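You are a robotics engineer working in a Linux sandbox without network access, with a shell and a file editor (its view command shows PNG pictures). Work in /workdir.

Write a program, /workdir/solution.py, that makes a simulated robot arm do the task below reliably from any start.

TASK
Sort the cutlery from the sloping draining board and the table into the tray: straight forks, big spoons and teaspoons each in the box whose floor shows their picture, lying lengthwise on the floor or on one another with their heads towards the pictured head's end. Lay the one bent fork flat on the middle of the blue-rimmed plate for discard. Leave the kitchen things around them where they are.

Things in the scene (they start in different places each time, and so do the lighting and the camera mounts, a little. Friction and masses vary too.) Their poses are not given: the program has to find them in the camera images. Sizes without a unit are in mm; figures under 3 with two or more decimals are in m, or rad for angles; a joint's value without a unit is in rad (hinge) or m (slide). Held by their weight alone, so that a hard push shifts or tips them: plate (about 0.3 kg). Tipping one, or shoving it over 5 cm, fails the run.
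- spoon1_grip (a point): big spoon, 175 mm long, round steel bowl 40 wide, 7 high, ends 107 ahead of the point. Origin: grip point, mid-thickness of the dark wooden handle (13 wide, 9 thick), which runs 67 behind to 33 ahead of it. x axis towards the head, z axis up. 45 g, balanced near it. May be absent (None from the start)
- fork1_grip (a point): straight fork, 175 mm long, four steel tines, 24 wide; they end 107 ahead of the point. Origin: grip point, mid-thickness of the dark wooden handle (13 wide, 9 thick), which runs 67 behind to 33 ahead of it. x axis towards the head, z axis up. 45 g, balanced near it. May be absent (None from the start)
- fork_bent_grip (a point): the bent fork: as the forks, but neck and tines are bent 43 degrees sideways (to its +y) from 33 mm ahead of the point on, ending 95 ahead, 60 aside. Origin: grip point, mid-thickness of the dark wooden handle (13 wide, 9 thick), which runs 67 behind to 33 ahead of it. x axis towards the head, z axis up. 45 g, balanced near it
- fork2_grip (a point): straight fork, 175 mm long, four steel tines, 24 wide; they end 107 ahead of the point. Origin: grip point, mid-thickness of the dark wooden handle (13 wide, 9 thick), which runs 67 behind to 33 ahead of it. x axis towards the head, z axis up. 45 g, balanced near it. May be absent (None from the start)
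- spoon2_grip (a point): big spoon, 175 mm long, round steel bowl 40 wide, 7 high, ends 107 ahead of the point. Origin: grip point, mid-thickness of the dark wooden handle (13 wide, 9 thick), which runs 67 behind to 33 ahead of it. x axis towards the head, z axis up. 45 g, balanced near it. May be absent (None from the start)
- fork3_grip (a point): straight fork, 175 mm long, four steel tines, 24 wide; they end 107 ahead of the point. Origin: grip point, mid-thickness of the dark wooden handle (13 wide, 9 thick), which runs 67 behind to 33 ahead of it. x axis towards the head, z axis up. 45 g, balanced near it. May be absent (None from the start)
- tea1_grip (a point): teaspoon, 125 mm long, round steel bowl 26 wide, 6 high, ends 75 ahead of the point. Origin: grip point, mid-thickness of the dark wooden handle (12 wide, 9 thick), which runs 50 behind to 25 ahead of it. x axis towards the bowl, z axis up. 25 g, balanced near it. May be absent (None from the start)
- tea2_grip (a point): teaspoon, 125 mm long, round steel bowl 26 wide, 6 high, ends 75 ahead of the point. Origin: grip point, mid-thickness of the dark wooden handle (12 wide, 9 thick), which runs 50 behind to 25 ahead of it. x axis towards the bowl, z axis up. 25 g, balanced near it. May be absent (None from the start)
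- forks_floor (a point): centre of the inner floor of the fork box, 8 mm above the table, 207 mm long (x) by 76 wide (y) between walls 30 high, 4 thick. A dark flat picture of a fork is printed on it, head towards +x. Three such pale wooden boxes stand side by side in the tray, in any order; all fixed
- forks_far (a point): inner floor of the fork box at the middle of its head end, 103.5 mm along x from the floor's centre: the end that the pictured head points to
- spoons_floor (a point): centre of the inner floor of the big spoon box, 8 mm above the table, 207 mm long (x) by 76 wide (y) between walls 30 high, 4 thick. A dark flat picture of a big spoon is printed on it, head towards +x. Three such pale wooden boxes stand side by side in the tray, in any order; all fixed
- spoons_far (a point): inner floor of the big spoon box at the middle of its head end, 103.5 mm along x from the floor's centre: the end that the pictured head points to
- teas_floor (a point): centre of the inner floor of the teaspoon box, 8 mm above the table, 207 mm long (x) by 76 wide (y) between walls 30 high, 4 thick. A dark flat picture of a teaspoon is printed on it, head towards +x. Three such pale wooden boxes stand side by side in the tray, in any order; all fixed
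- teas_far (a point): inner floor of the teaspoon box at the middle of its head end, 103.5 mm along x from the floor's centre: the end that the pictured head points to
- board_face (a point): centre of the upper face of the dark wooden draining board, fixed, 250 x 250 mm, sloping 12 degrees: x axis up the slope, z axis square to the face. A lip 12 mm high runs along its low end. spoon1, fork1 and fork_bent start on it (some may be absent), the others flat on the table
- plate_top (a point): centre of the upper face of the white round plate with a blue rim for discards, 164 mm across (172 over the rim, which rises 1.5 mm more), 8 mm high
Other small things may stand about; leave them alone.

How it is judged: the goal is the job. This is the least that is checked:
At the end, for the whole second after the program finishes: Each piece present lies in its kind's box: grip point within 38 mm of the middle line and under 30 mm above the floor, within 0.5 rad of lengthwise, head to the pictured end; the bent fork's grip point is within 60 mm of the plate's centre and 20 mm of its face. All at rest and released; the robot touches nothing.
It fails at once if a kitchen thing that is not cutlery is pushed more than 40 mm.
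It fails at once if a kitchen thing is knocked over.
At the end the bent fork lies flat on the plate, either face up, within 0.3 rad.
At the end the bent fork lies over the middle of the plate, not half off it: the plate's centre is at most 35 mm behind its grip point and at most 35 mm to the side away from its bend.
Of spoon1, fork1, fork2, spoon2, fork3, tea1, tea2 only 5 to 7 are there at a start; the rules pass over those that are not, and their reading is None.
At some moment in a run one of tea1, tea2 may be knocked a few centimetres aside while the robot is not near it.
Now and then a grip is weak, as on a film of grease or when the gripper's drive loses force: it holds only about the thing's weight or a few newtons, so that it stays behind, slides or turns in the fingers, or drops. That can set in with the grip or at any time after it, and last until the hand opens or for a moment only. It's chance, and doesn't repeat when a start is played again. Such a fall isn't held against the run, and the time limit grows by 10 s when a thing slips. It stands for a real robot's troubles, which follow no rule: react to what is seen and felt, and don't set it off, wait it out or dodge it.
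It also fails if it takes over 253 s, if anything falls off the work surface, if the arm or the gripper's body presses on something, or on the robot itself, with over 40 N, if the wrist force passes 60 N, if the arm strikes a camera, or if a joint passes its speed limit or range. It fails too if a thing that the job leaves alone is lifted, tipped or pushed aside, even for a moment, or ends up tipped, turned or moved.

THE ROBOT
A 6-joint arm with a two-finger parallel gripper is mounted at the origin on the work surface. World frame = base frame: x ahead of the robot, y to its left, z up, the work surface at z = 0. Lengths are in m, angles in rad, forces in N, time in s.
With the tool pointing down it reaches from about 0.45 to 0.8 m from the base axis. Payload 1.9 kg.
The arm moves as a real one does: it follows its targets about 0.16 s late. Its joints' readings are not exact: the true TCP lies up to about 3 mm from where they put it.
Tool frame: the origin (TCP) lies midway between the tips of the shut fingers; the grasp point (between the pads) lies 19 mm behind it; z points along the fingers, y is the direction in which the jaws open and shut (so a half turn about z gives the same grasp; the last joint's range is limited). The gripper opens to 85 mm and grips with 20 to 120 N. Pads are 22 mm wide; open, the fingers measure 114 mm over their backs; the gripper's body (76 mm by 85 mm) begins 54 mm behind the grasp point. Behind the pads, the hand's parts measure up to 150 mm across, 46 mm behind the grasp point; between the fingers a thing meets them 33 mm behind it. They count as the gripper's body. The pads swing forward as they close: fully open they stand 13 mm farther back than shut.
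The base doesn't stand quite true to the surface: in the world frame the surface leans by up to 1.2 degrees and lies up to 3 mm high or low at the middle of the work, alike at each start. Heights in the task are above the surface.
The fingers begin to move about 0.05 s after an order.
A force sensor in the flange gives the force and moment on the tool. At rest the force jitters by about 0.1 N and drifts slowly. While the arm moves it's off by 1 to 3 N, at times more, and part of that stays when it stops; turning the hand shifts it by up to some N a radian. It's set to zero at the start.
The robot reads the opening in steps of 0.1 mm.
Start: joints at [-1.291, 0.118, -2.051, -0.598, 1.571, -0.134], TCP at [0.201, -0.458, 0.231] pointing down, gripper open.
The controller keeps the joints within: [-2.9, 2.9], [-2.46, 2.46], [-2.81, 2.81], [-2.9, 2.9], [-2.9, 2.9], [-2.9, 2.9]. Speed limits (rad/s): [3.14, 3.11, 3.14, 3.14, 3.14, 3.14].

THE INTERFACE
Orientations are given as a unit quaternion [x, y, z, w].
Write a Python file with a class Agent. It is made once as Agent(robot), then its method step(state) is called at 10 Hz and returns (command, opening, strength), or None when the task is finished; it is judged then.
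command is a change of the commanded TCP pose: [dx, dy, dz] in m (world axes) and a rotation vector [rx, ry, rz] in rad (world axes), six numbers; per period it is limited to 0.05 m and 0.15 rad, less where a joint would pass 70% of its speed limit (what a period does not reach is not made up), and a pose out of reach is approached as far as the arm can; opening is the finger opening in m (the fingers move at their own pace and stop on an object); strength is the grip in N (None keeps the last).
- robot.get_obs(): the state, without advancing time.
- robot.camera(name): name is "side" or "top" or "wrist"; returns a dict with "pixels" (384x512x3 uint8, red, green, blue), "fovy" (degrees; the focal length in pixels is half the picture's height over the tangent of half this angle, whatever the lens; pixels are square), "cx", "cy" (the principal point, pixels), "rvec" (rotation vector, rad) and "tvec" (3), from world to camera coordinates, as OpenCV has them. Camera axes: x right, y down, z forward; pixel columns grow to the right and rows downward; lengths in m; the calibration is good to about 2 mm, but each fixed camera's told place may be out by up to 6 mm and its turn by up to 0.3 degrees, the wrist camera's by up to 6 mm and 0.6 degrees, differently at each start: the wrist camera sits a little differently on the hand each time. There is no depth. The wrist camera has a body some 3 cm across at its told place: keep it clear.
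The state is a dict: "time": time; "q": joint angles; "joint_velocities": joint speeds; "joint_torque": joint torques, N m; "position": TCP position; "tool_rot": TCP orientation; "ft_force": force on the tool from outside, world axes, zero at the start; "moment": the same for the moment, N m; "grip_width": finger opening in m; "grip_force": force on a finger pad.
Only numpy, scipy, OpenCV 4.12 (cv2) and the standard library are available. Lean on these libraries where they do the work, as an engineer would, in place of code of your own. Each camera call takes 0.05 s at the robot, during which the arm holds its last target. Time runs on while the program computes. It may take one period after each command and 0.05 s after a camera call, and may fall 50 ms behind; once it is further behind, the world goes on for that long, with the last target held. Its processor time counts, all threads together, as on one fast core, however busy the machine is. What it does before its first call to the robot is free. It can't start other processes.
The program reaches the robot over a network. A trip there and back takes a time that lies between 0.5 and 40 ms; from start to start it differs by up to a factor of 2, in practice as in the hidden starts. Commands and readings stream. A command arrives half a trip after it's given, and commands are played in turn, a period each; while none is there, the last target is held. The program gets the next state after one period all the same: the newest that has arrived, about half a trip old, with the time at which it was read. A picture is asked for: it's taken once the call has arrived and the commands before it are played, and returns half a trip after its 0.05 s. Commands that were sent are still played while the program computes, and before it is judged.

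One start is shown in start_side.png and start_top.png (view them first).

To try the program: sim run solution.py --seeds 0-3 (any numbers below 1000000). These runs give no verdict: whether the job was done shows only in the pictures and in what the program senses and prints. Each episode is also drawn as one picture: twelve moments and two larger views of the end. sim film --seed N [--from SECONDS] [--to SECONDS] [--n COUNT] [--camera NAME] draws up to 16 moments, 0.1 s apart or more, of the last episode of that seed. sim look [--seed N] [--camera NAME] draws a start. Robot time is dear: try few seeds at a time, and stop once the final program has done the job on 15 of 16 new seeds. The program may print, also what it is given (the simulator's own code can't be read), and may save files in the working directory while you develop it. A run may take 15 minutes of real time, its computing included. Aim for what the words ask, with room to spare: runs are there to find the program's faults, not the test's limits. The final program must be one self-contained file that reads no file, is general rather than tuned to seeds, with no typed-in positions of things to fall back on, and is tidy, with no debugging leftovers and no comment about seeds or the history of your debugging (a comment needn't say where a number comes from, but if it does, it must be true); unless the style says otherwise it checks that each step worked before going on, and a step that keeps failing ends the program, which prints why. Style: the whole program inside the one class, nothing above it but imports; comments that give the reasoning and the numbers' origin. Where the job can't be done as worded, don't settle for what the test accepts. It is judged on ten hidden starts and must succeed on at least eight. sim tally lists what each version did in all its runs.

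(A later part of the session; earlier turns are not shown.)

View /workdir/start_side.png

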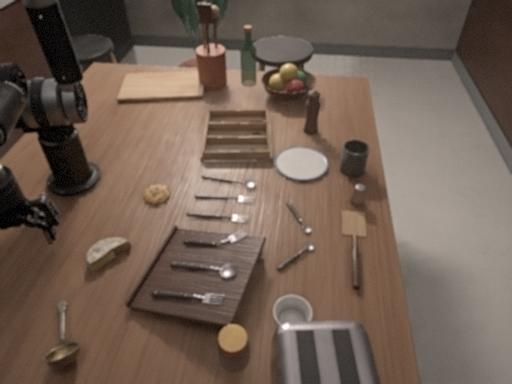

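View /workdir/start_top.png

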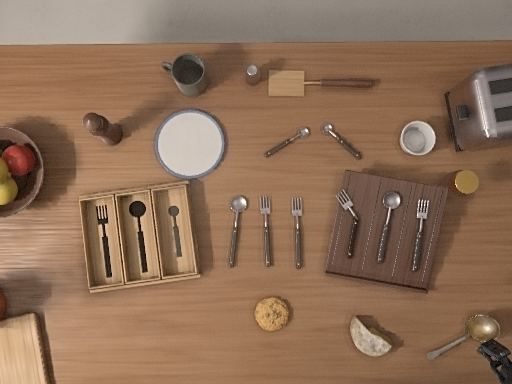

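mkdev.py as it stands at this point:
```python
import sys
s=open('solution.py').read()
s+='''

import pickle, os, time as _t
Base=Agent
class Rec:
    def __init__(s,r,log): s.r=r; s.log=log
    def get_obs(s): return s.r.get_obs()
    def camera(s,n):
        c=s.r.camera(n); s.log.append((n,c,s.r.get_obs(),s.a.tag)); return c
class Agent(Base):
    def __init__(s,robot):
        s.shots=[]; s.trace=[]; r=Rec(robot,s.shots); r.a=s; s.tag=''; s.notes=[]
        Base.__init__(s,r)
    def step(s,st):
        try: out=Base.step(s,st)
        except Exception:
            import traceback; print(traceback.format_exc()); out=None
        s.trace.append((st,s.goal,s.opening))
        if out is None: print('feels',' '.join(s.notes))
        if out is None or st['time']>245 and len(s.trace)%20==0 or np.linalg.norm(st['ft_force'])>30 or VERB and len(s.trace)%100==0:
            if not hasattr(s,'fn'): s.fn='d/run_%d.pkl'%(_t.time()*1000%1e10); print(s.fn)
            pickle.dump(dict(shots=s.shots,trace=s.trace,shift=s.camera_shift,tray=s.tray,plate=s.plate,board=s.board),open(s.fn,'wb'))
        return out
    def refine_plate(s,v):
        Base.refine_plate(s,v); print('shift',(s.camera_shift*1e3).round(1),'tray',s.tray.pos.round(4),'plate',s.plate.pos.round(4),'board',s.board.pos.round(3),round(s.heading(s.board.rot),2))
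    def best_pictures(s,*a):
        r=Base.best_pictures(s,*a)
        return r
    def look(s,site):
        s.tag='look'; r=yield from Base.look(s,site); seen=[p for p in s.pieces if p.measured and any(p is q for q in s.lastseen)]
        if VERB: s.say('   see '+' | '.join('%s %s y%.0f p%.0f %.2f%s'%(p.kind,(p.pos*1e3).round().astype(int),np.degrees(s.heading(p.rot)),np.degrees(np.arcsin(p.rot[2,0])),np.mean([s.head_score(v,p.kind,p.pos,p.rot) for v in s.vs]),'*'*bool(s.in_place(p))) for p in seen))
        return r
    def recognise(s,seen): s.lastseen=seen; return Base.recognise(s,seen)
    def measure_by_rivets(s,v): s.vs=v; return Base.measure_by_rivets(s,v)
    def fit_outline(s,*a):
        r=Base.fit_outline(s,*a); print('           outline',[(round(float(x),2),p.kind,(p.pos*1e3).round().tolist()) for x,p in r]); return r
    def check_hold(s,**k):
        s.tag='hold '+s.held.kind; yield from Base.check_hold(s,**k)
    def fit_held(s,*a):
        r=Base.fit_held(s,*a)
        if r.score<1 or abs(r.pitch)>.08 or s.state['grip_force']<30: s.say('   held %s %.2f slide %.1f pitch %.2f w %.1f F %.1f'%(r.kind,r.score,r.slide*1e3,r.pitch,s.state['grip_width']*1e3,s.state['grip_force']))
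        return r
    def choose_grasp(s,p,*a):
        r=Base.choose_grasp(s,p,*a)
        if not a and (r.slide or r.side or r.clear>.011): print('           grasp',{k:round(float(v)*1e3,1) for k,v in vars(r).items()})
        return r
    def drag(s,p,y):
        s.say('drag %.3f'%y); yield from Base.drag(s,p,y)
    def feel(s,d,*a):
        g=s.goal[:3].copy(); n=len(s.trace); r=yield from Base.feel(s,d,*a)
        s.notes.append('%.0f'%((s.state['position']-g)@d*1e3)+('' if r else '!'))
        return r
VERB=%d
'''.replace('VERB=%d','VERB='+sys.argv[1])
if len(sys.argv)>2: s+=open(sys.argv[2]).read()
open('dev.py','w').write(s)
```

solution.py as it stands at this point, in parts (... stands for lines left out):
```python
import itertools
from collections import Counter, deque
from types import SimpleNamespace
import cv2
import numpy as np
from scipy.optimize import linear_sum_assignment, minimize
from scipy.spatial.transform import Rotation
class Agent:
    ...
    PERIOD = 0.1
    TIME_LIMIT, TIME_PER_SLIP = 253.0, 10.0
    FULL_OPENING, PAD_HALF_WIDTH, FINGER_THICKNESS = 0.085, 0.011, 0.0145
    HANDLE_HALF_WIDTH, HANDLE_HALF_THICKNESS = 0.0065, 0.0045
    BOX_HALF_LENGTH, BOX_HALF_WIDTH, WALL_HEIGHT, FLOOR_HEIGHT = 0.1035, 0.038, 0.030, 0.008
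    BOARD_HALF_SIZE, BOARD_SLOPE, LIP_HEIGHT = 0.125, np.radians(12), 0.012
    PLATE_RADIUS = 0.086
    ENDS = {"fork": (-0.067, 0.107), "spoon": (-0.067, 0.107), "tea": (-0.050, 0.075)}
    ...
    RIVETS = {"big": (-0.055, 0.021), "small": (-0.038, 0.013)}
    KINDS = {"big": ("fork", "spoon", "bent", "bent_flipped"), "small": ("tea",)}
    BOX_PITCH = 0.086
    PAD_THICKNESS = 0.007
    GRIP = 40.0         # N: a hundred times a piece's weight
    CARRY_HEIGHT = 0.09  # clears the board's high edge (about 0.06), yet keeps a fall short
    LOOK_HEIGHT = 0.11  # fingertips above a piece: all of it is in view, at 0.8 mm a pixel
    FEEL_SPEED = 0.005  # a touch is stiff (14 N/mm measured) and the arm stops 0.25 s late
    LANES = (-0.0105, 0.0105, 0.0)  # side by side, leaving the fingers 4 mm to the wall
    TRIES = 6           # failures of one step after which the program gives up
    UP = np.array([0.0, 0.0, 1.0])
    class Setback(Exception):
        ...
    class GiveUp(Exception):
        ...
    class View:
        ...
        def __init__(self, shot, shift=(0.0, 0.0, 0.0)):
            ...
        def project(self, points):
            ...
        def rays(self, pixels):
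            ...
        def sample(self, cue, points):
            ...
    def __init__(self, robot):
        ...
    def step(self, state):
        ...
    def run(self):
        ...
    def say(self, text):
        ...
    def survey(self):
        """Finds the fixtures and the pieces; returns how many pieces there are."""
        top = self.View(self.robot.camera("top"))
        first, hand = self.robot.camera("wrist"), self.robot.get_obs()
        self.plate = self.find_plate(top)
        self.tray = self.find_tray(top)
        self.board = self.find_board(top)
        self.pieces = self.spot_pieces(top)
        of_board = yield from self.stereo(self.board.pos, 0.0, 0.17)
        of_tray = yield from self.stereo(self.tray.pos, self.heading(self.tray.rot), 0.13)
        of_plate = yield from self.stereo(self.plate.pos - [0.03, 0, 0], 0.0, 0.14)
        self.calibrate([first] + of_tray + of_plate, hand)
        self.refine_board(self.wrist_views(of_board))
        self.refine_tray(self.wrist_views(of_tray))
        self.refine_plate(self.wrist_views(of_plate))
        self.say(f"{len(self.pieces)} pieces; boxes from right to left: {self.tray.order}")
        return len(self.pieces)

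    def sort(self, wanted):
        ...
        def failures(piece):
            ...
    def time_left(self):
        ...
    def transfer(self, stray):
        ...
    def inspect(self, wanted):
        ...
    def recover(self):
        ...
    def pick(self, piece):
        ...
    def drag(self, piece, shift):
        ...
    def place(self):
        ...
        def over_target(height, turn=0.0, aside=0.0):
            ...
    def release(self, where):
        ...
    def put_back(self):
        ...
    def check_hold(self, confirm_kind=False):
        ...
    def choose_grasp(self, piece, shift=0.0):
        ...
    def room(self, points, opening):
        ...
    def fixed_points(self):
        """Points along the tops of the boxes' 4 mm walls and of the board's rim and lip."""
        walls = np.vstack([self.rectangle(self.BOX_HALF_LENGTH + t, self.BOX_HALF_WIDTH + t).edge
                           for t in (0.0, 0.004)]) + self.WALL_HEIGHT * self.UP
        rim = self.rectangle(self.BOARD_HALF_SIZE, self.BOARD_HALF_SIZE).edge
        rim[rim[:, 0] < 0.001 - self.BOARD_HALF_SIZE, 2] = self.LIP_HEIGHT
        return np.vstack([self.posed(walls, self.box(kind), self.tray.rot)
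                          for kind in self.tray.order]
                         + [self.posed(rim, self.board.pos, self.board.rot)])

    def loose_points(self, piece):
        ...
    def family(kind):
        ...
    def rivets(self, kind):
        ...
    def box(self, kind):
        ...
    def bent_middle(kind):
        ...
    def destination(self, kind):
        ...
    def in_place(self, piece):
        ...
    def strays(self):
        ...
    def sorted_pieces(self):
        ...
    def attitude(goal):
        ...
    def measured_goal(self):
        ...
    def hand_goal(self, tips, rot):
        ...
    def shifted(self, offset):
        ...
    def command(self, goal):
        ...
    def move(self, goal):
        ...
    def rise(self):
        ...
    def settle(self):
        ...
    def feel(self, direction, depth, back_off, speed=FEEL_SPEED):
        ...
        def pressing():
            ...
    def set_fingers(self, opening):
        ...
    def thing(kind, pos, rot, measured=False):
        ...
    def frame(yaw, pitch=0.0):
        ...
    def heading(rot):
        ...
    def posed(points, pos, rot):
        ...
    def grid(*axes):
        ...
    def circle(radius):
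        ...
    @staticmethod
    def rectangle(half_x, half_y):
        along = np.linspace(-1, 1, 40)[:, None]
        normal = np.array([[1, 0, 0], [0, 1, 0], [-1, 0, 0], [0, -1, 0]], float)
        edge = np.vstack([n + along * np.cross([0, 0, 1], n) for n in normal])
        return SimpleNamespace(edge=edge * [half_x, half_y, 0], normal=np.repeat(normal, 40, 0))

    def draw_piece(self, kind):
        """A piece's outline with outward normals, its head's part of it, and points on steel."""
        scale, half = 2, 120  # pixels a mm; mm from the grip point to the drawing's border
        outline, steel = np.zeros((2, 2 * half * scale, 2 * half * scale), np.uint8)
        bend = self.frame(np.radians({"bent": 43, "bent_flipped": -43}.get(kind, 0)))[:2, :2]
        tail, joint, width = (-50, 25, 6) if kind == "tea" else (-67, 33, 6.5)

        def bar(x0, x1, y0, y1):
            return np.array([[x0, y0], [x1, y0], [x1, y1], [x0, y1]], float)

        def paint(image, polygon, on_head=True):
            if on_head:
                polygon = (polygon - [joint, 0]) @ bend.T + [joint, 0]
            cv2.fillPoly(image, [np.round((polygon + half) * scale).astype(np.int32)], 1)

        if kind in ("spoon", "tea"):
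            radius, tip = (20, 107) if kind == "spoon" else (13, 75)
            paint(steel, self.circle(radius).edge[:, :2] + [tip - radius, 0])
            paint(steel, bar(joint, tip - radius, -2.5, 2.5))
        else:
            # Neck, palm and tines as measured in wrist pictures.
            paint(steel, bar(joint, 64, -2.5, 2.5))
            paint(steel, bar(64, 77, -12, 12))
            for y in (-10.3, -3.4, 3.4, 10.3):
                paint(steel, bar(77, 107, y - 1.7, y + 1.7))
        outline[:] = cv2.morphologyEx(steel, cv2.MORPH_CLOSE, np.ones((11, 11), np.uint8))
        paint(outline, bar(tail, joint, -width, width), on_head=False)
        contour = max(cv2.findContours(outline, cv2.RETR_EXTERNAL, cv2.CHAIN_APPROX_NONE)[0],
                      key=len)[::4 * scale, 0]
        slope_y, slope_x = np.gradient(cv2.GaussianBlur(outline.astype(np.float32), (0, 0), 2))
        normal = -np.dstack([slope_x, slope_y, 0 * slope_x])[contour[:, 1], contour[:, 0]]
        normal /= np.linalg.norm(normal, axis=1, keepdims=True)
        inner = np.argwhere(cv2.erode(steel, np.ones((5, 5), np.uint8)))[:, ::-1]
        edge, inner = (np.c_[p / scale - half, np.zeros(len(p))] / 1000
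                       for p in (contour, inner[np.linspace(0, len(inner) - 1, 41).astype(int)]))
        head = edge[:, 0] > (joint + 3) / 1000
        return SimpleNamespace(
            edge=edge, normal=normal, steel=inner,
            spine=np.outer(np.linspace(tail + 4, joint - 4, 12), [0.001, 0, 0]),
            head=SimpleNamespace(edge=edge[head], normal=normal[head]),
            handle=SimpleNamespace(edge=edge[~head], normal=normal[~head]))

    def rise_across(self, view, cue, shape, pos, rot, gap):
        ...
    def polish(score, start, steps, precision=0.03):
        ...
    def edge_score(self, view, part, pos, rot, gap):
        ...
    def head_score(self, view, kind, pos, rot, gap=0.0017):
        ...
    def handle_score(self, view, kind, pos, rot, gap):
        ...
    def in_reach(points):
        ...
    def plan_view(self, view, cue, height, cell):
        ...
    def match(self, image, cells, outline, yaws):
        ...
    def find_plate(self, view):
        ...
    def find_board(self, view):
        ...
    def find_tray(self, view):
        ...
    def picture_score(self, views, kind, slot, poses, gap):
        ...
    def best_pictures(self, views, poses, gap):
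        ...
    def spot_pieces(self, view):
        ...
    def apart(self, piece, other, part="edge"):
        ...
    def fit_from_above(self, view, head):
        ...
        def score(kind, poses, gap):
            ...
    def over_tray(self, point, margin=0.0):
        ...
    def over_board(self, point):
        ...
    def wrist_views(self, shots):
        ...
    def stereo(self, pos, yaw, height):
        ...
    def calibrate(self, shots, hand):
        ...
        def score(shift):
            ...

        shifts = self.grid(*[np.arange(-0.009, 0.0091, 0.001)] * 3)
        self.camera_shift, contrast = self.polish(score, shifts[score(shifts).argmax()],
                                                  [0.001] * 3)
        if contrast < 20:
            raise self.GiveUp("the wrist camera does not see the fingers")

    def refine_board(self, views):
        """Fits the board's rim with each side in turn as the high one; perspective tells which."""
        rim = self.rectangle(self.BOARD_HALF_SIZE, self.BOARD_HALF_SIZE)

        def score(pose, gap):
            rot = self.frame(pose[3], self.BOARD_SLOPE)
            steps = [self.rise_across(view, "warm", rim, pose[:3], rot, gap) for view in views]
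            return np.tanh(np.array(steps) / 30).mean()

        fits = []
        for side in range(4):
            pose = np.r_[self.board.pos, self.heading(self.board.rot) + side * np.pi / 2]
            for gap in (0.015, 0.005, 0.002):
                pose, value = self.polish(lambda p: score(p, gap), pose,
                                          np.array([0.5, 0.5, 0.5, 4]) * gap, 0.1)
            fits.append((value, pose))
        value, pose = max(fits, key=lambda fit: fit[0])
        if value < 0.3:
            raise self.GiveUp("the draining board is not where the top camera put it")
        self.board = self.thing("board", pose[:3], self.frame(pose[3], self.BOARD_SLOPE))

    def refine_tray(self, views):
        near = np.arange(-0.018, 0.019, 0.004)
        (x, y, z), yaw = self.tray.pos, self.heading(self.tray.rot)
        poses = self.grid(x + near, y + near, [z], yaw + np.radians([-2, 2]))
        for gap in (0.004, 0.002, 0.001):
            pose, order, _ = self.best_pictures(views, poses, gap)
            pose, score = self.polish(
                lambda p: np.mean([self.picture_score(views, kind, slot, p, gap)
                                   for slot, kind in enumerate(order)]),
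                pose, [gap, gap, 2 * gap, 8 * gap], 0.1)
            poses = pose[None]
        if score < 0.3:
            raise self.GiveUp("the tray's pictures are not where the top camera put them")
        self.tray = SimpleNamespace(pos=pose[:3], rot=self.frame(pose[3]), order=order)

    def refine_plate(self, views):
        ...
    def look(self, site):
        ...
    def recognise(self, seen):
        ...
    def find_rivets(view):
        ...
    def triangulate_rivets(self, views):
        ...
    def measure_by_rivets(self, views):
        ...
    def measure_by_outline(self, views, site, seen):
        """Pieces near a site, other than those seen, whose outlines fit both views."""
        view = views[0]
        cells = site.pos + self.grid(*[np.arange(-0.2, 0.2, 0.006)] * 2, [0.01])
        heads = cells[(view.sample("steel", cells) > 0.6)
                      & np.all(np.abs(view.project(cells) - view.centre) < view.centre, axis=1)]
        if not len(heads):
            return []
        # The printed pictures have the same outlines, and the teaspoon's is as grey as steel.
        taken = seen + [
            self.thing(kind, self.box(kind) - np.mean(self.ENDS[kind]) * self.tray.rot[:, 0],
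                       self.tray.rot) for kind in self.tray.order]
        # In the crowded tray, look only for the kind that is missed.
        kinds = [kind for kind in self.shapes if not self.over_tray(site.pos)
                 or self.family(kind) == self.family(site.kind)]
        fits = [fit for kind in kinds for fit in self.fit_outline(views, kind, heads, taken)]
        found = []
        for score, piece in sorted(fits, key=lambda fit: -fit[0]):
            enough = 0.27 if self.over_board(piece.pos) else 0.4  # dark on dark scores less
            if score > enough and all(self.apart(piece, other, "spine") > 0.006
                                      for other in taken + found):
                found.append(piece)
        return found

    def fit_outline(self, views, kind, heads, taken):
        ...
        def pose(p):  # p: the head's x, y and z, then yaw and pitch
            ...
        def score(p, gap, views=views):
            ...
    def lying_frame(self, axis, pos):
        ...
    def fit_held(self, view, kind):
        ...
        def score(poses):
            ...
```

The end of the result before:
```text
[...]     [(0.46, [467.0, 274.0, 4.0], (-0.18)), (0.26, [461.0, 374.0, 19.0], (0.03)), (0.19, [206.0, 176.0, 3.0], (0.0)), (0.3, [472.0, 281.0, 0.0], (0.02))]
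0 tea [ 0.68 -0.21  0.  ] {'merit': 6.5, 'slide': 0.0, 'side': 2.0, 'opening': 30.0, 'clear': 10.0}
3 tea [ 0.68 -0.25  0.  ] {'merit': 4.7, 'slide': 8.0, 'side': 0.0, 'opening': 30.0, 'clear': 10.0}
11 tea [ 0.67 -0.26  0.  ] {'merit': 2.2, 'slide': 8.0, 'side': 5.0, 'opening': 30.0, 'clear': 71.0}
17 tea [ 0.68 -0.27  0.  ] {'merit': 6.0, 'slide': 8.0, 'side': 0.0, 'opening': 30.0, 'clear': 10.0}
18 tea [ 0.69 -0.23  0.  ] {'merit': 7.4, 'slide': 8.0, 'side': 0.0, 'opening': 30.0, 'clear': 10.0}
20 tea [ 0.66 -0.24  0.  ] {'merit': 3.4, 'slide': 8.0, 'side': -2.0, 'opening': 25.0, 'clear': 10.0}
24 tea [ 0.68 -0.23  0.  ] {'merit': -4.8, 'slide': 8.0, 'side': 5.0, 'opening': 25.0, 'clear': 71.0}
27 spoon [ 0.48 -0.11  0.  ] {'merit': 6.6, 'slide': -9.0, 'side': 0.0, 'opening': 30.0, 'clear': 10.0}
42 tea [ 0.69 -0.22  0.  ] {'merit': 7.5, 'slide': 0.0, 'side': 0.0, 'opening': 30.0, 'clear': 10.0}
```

```bash
cd /workdir; python3 - <<'E'
s=open('solution.py').read()
def rep(a,b):
    global s
    assert a in s,a
    s=s.replace(a,b)
rep('''        taken = seen + [
''','''        taken = seen + [p for p in self.pieces if self.in_place(p)] + [
''')
rep('''            enough = 0.27 if self.over_board(piece.pos) else 0.4  # dark on dark scores less
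''','''            # Dark on the dark board scores little; in the tray, chance fits score up to 0.5.
            enough = (0.3 if self.over_board(piece.pos) else
                      0.55 if self.over_tray(piece.pos) else 0.4)
''')
open('solution.py','w').write(s)
s=open('mkdev.py').read()
s=s.replace("    def look(s,site):","    def refine_board(s,v):\n        po=s.polish; L=[]\n        def pp(*a): r=po(*a); L.append(round(float(r[1]),2)); return r\n        s.polish=pp; Base.refine_board(s,v); del s.polish; print('board sides',L[2::3])\n    def look(s,site):",1)
open('mkdev.py','w').write(s)
E
python3 mkdev.py 0; sim run dev.py --seeds 11,23 || sim run dev.py --seeds 11
```

```text
seed 11: ran (179.07 s, 2.12 s of it while the program computed)
  peaks (forces smoothed over 0.04 s; joint_speed as a share of its limit): {'wrist_N': 26.66, 'joint_speed': 0.54}
  printed:
    board sides [0.22, 0.25, 0.25, 0.3]
    shift [-1.1 -2.9 -1.8] tray [0.4622 0.2631 0.0081] plate [0.697  0.1354 0.0058] board [ 0.465 -0.307  0.028] -0.13
      10.5 s  8 pieces; boxes from right to left: ('fork', 'tea', 'spoon')
      30.2 s  tea put away
      52.3 s  tea put away
      71.0 s  fork put away
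      89.9 s  spoon put away
     110.5 s  fork put away
     129.7 s  fork put away
     147.7 s  bent put away
     169.2 s  spoon put away
     177.6 s  done: {'tea': 2, 'spoon': 2, 'fork': 3, 'bent': 1}
    feels 8 6 8 10 8 8 8 6 8 12 9 5 8 9 9 10
    d/run_9221500239.pkl
seed 23: ran (12.3 s, 1.95 s of it while the program computed)
  peaks (forces smoothed over 0.04 s; joint_speed as a share of its limit): {'wrist_N': 0.86, 'joint_speed': 0.28}
  printed:
      10.7 s  stopping: the draining board is not where the top camera put it
    feels 
    d/run_9221339008.pkl
seed 11 drawn, picture: /workdir/pics/film_17_11.png
seed 23 drawn, picture: /workdir/pics/film_17_23.png
2 run
```

```bash
cd /workdir; cat > t_board.py <<'E'
import pickle,cv2,numpy as np,sys
from solution import Agent
ims=[]
for f in sys.argv[1:]:
    d=pickle.load(open(f,'rb'));a=Agent(None);a.camera_shift=d['shift'];S=d['shots']
    a.board=a.find_board(a.View(S[0][1])); V=a.wrist_views([S[2][1],S[3][1]]); b0=a.board
    po=a.polish; L=[]
    def pp(*k): r=po(*k); L.append((r[0].round(3).tolist(),round(float(r[1]),2))); return r
    a.polish=pp
    try: a.refine_board(V)
    except Exception as e: print(e)
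    print(b0.pos.round(3),L[len(L)//4-1::len(L)//4])
    im=S[3][1]['pixels'][:,:,::-1].copy()
    for b,c in ((b0,(0,0,255)),(a.board,(0,255,0))):
        for u in V[1].project(a.posed(a.rectangle(.125,.125).edge,b.pos,b.rot)): cv2.circle(im,tuple(np.round(u).astype(int)),1,c,-1)
    g=lambda x:cv2.cvtColor(np.clip(x,0,255).astype(np.uint8),8)
    ims.append(np.hstack([im,g(V[1].cues['warm']*2.5),g(V[1].cues['grey']*700+255)]))
cv2.imwrite('pics/w.png',np.vstack(ims[:4]))
E
python3 t_board.py d/run_9221500239.pkl d/run_9221339008.pkl
```

View /workdir/pics/w.png

```text
[ 0.47  -0.306  0.036] [([0.493, -0.317, 0.051, 1.336], 0.22), ([0.494, -0.314, 0.03, 3.015], 0.25), ([0.489, -0.301, 0.04, 4.659], 0.25), ([0.465, -0.307, 0.028, 6.15], 0.3)]
the draining board is not where the top camera put it
[ 0.476 -0.306  0.036] [([0.488, -0.316, 0.053, 1.274], 0.17), ([0.488, -0.313, 0.03, 2.953], 0.18), ([0.487, -0.298, 0.042, 4.589], 0.21), ([0.472, -0.312, 0.053, 6.078], 0.22)]
```

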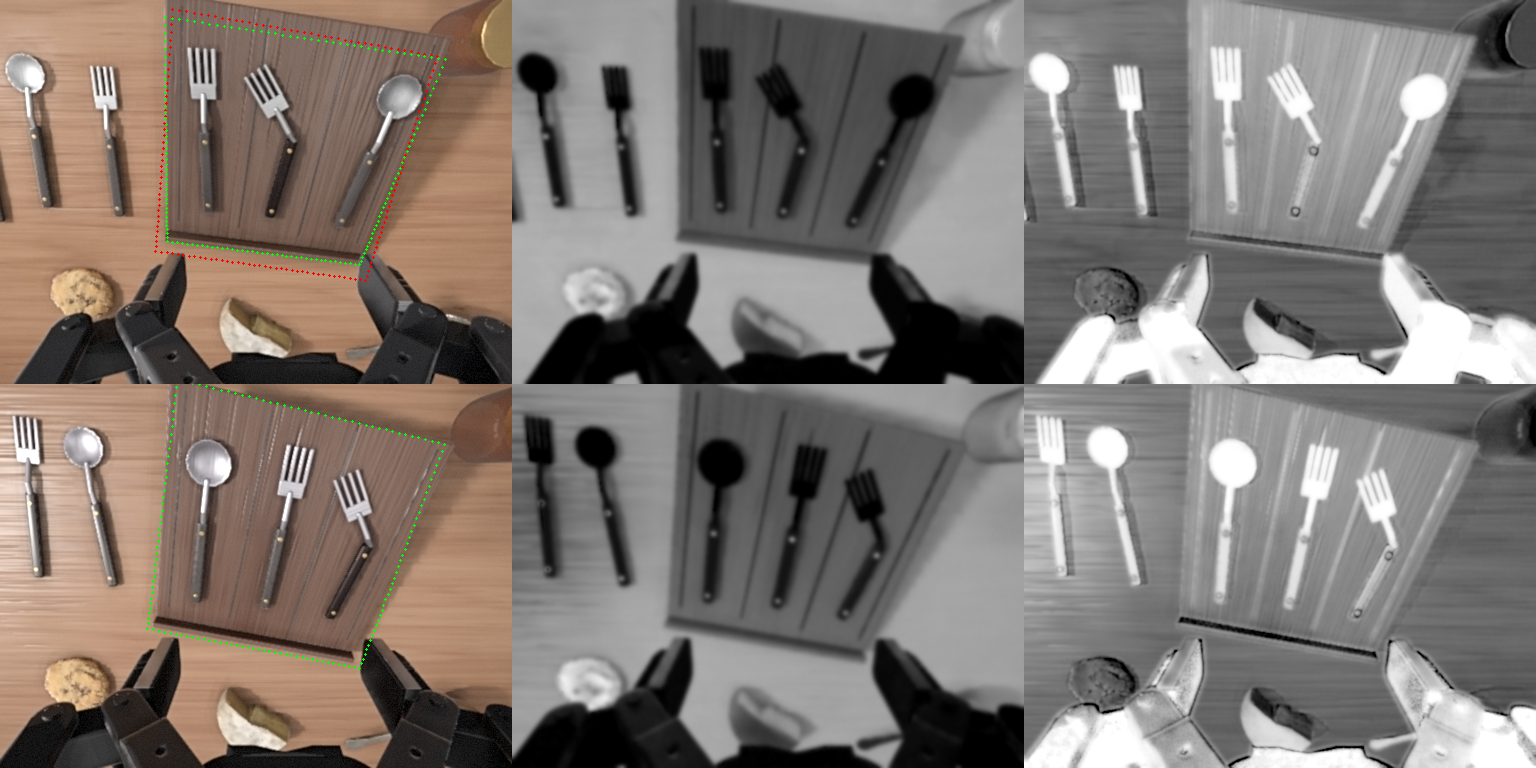

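```bash
cd /workdir; python3 - <<'E'
s=open('solution.py').read()
def rep(a,b):
    global s
    assert a in s,a
    s=s.replace(a,b)
def between(a,b,new):
    global s
    i=s.index(a); j=s.index(b,i); s=s[:i]+new+s[j:]
between("    def refine_board","    def refine_tray",'''    def refine_board(self, views):
        """Fits the board's rim with each side in turn as the high one; perspective tells which."""
        rim = self.board_rim()

        def score(poses, gap):
            # The table is warmer in colour in the light, and less grey in the shade.
            where = poses[..., :3], self.frame(poses[..., 3], self.BOARD_SLOPE)
            steps = [self.rise_across(view, "warm", rim, *where, gap) / 40
                     - self.rise_across(view, "grey", rim, *where, gap) / 0.1 for view in views]
            return np.tanh(steps).mean(axis=(0, -1))

        near = np.arange(-0.024, 0.025, 0.006)
        (x, y, z), fits = self.board.pos, []
        for yaw in self.heading(self.board.rot) + np.pi / 2 * np.arange(4):
            poses = self.grid(x + near, y + near, z + near[2:-2], yaw + np.radians([-2, 0, 2]))
            pose = poses[score(poses, 0.005).argmax()]
            fits.append(self.polish(lambda p: score(p, 0.003), pose, [0.003] * 3 + [0.02], 0.1))
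        pose, value = max(fits, key=lambda fit: fit[1])
        if value < 0.25:
            raise self.GiveUp("the draining board is not where the top camera put it")
        self.board = self.thing("board", pose[:3], self.frame(pose[3], self.BOARD_SLOPE))

''')
rep('''        rim = self.rectangle(self.BOARD_HALF_SIZE, self.BOARD_HALF_SIZE).edge
        rim[rim[:, 0] < 0.001 - self.BOARD_HALF_SIZE, 2] = self.LIP_HEIGHT
''','')
rep("[self.posed(rim, self.board.pos, self.board.rot)]","[self.posed(self.board_rim().edge, self.board.pos, self.board.rot)]")
rep('''    def draw_piece(self''','''    def board_rim(self):
        rim = self.rectangle(self.BOARD_HALF_SIZE, self.BOARD_HALF_SIZE)
        rim.edge[rim.normal[:, 0] < 0, 2] = self.LIP_HEIGHT
        return rim

    def draw_piece(self''')
rep("self.stereo(self.board.pos, 0.0, 0.17)","self.stereo(self.board.pos + [0.015, 0, 0], 0.0, 0.2)")
open('solution.py','w').write(s)
s=open('mkdev.py').read()
s=s.replace("L[2::3]","L")
open('mkdev.py','w').write(s)
E
python3 t_board.py d/run_9221500239.pkl d/run_9221339008.pkl
```

View /workdir/pics/w.png

```text
[ 0.47  -0.306  0.036] [([0.486, -0.313, 0.037, 1.34], 0.42), ([0.49, -0.311, 0.021, 3.016], 0.43), ([0.487, -0.304, 0.027, 4.54], 0.38), ([0.479, -0.308, 0.033, 6.15], 0.63)]
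[ 0.476 -0.306  0.036] [([0.477, -0.319, 0.03, 1.401], 0.28), ([0.482, -0.318, 0.022, 2.945], 0.33), ([0.478, -0.301, 0.034, 4.598], 0.34), ([0.479, -0.3, 0.021, 6.082], 0.58)]
```

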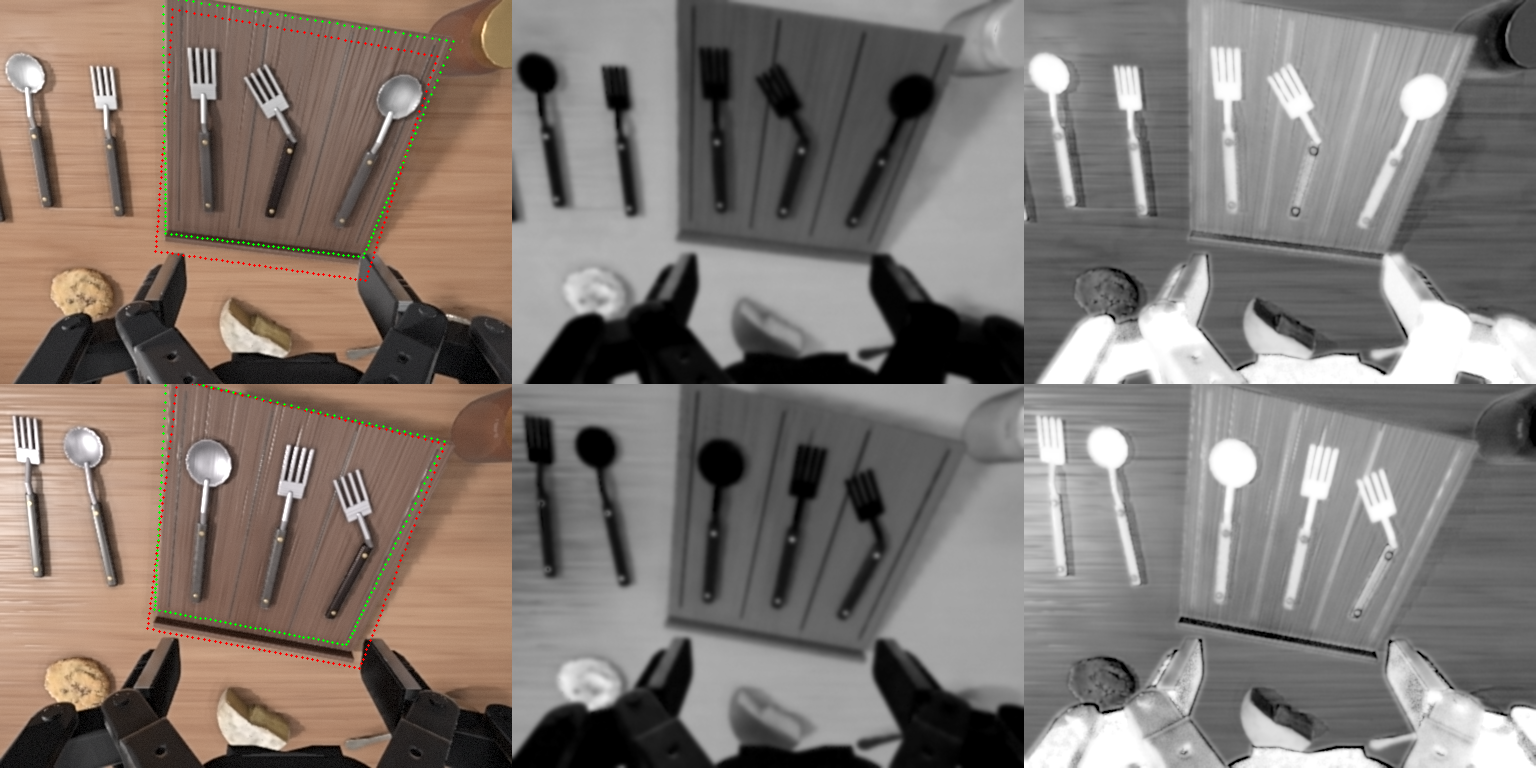

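```bash
cd /workdir; python3 - <<'E'
s=open('solution.py').read()
def rep(a,b):
    global s
    assert a in s,a
    s=s.replace(a,b)
rep('''        rim = self.board_rim()

        def score''','''        rim = self.rectangle(self.BOARD_HALF_SIZE, self.BOARD_HALF_SIZE)
        plain = rim.normal[:, 0] >= 0  # the lip's several edges would mislead
        rim = SimpleNamespace(edge=rim.edge[plain], normal=rim.normal[plain])

        def score''')
rep('''    def board_rim(self):
        rim = self.rectangle(self.BOARD_HALF_SIZE, self.BOARD_HALF_SIZE)
        rim.edge[rim.normal[:, 0] < 0, 2] = self.LIP_HEIGHT
        return rim

''','')
rep("[self.posed(self.board_rim().edge, self.board.pos, self.board.rot)]","[self.posed(rim.edge, self.board.pos, self.board.rot)]")
rep('''        return np.vstack([self.posed(walls, self.box(kind)''','''        rim = self.rectangle(self.BOARD_HALF_SIZE, self.BOARD_HALF_SIZE)
        rim.edge[rim.normal[:, 0] < 0, 2] = self.LIP_HEIGHT
        return np.vstack([self.posed(walls, self.box(kind)''')
open('solution.py','w').write(s)
E
python3 t_board.py d/run_9221500239.pkl d/run_9221339008.pkl; python3 mkdev.py 0; sim run dev.py --seeds 23,44,45
```

```text
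[ 0.47  -0.306  0.036] [([0.484, -0.315, 0.032, 1.5], 0.41), ([0.49, -0.313, 0.022, 3.003], 0.43), ([0.488, -0.305, 0.024, 4.525], 0.41), ([0.482, -0.309, 0.031, 6.148], 0.67)]
[ 0.476 -0.306  0.036] [([0.478, -0.311, 0.033, 1.413], 0.33), ([0.485, -0.311, 0.025, 2.94], 0.33), ([0.482, -0.293, 0.025, 4.474], 0.29), ([0.476, -0.305, 0.032, 6.081], 0.52)]
seed 23: ran (173.17 s, 2.7 s of it while the program computed)
  peaks (forces smoothed over 0.04 s; joint_speed as a share of its limit): {'wrist_N': 26.2, 'joint_speed': 0.53}
  printed:
    board sides [0.37, 0.33, 0.34, 0.55]
    shift [ 0.  -0.9  5. ] tray [0.4852 0.2703 0.0093] plate [0.6972 0.1397 0.0064] board [ 0.476 -0.305  0.033] -0.2
      10.8 s  7 pieces; boxes from right to left: ('fork', 'tea', 'spoon')
               grasp {'merit': 0.9, 'slide': 8.0, 'side': 2.0, 'opening': 20.0, 'clear': 68.9}
      43.5 s  tea put away
      62.4 s  fork put away
      82.5 s  fork put away
     102.2 s  spoon put away
     110.8 s     held spoon 1.53 slide 0.0 pitch 0.01 w 12.5 F 13.2
     116.8 s     held spoon 1.39 slide 0.1 pitch 0.01 w 12.5 F 13.2
     124.5 s  spoon put away
     144.6 s  fork put away
     163.2 s  bent put away
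     171.7 s  done: {'tea': 1, 'spoon': 2, 'fork': 3, 'bent': 1}
    feels 68 7 9 10 9 14 9 8 9 15 10 6 9 11
    d/run_9221701046.pkl
seed 44: ran (163.27 s, 2.64 s of it while the program computed)
  peaks (forces smoothed over 0.04 s; joint_speed as a share of its limit): {'wrist_N': 29.59, 'joint_speed': 0.55}
  printed:
    board sides [0.28, 0.29, 0.27, 0.43]
    shift [ 4.4 -0.1  4.4] tray [0.4611 0.2526 0.0091] plate [0.6985 0.1129 0.0062] board [ 0.491 -0.303  0.02 ] -0.14
      10.9 s  7 pieces; boxes from right to left: ('fork', 'spoon', 'tea')
      31.6 s  tea put away
               grasp {'merit': 4.8, 'slide': 8.0, 'side': 0.0, 'opening': 25.0, 'clear': 10.0}
      53.8 s  tea put away
    d/run_9221596311.pkl
      73.2 s  spoon put away
      92.2 s  fork put away
     112.5 s  spoon put away
     134.2 s  fork put away
     153.2 s  bent put away
     161.8 s  done: {'spoon': 2, 'tea': 2, 'fork': 2, 'bent': 1}
    feels 10 6 9 10 9 9 9 10 10 10 10 14 9 11
seed 45: ran (170.12 s, 1.99 s of it while the program computed)
  peaks (forces smoothed over 0.04 s; joint_speed as a share of its limit): {'wrist_N': 29.63, 'joint_speed': 0.53}
  printed:
    board sides [0.46, 0.35, 0.36, 0.63]
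    shift [ 0.9 -1.  -1.5] tray [0.4813 0.2646 0.0088] plate [0.6927 0.1494 0.0061] board [ 0.488 -0.301  0.018] -0.19
      10.5 s  7 pieces; boxes from right to left: ('spoon', 'tea', 'fork')
      30.9 s  tea put away
               grasp {'merit': 1.3, 'slide': 8.0, 'side': 5.0, 'opening': 30.0, 'clear': 54.6}
      62.4 s  tea put away
    d/run_9221605309.pkl
      81.8 s  fork put away
      90.0 s     held spoon 1.40 slide -0.5 pitch -0.00 w 12.6 F 9.5
      94.6 s     held spoon 1.53 slide -0.4 pitch 0.00 w 12.6 F 9.5
     100.9 s  spoon put away
     121.4 s  fork put away
     141.5 s  fork put away
     160.2 s  bent put away
     168.6 s  done: {'spoon': 1, 'tea': 2, 'fork': 3, 'bent': 1}
    feels 10 8 54 16 8 8 8 10 8 12 9 5 9 11
seed 23 drawn, picture: /workdir/pics/film_20_23.png
seed 44 drawn, picture: /workdir/pics/film_20_44.png
seed 45 drawn, picture: /workdir/pics/film_20_45.png
3 run
```

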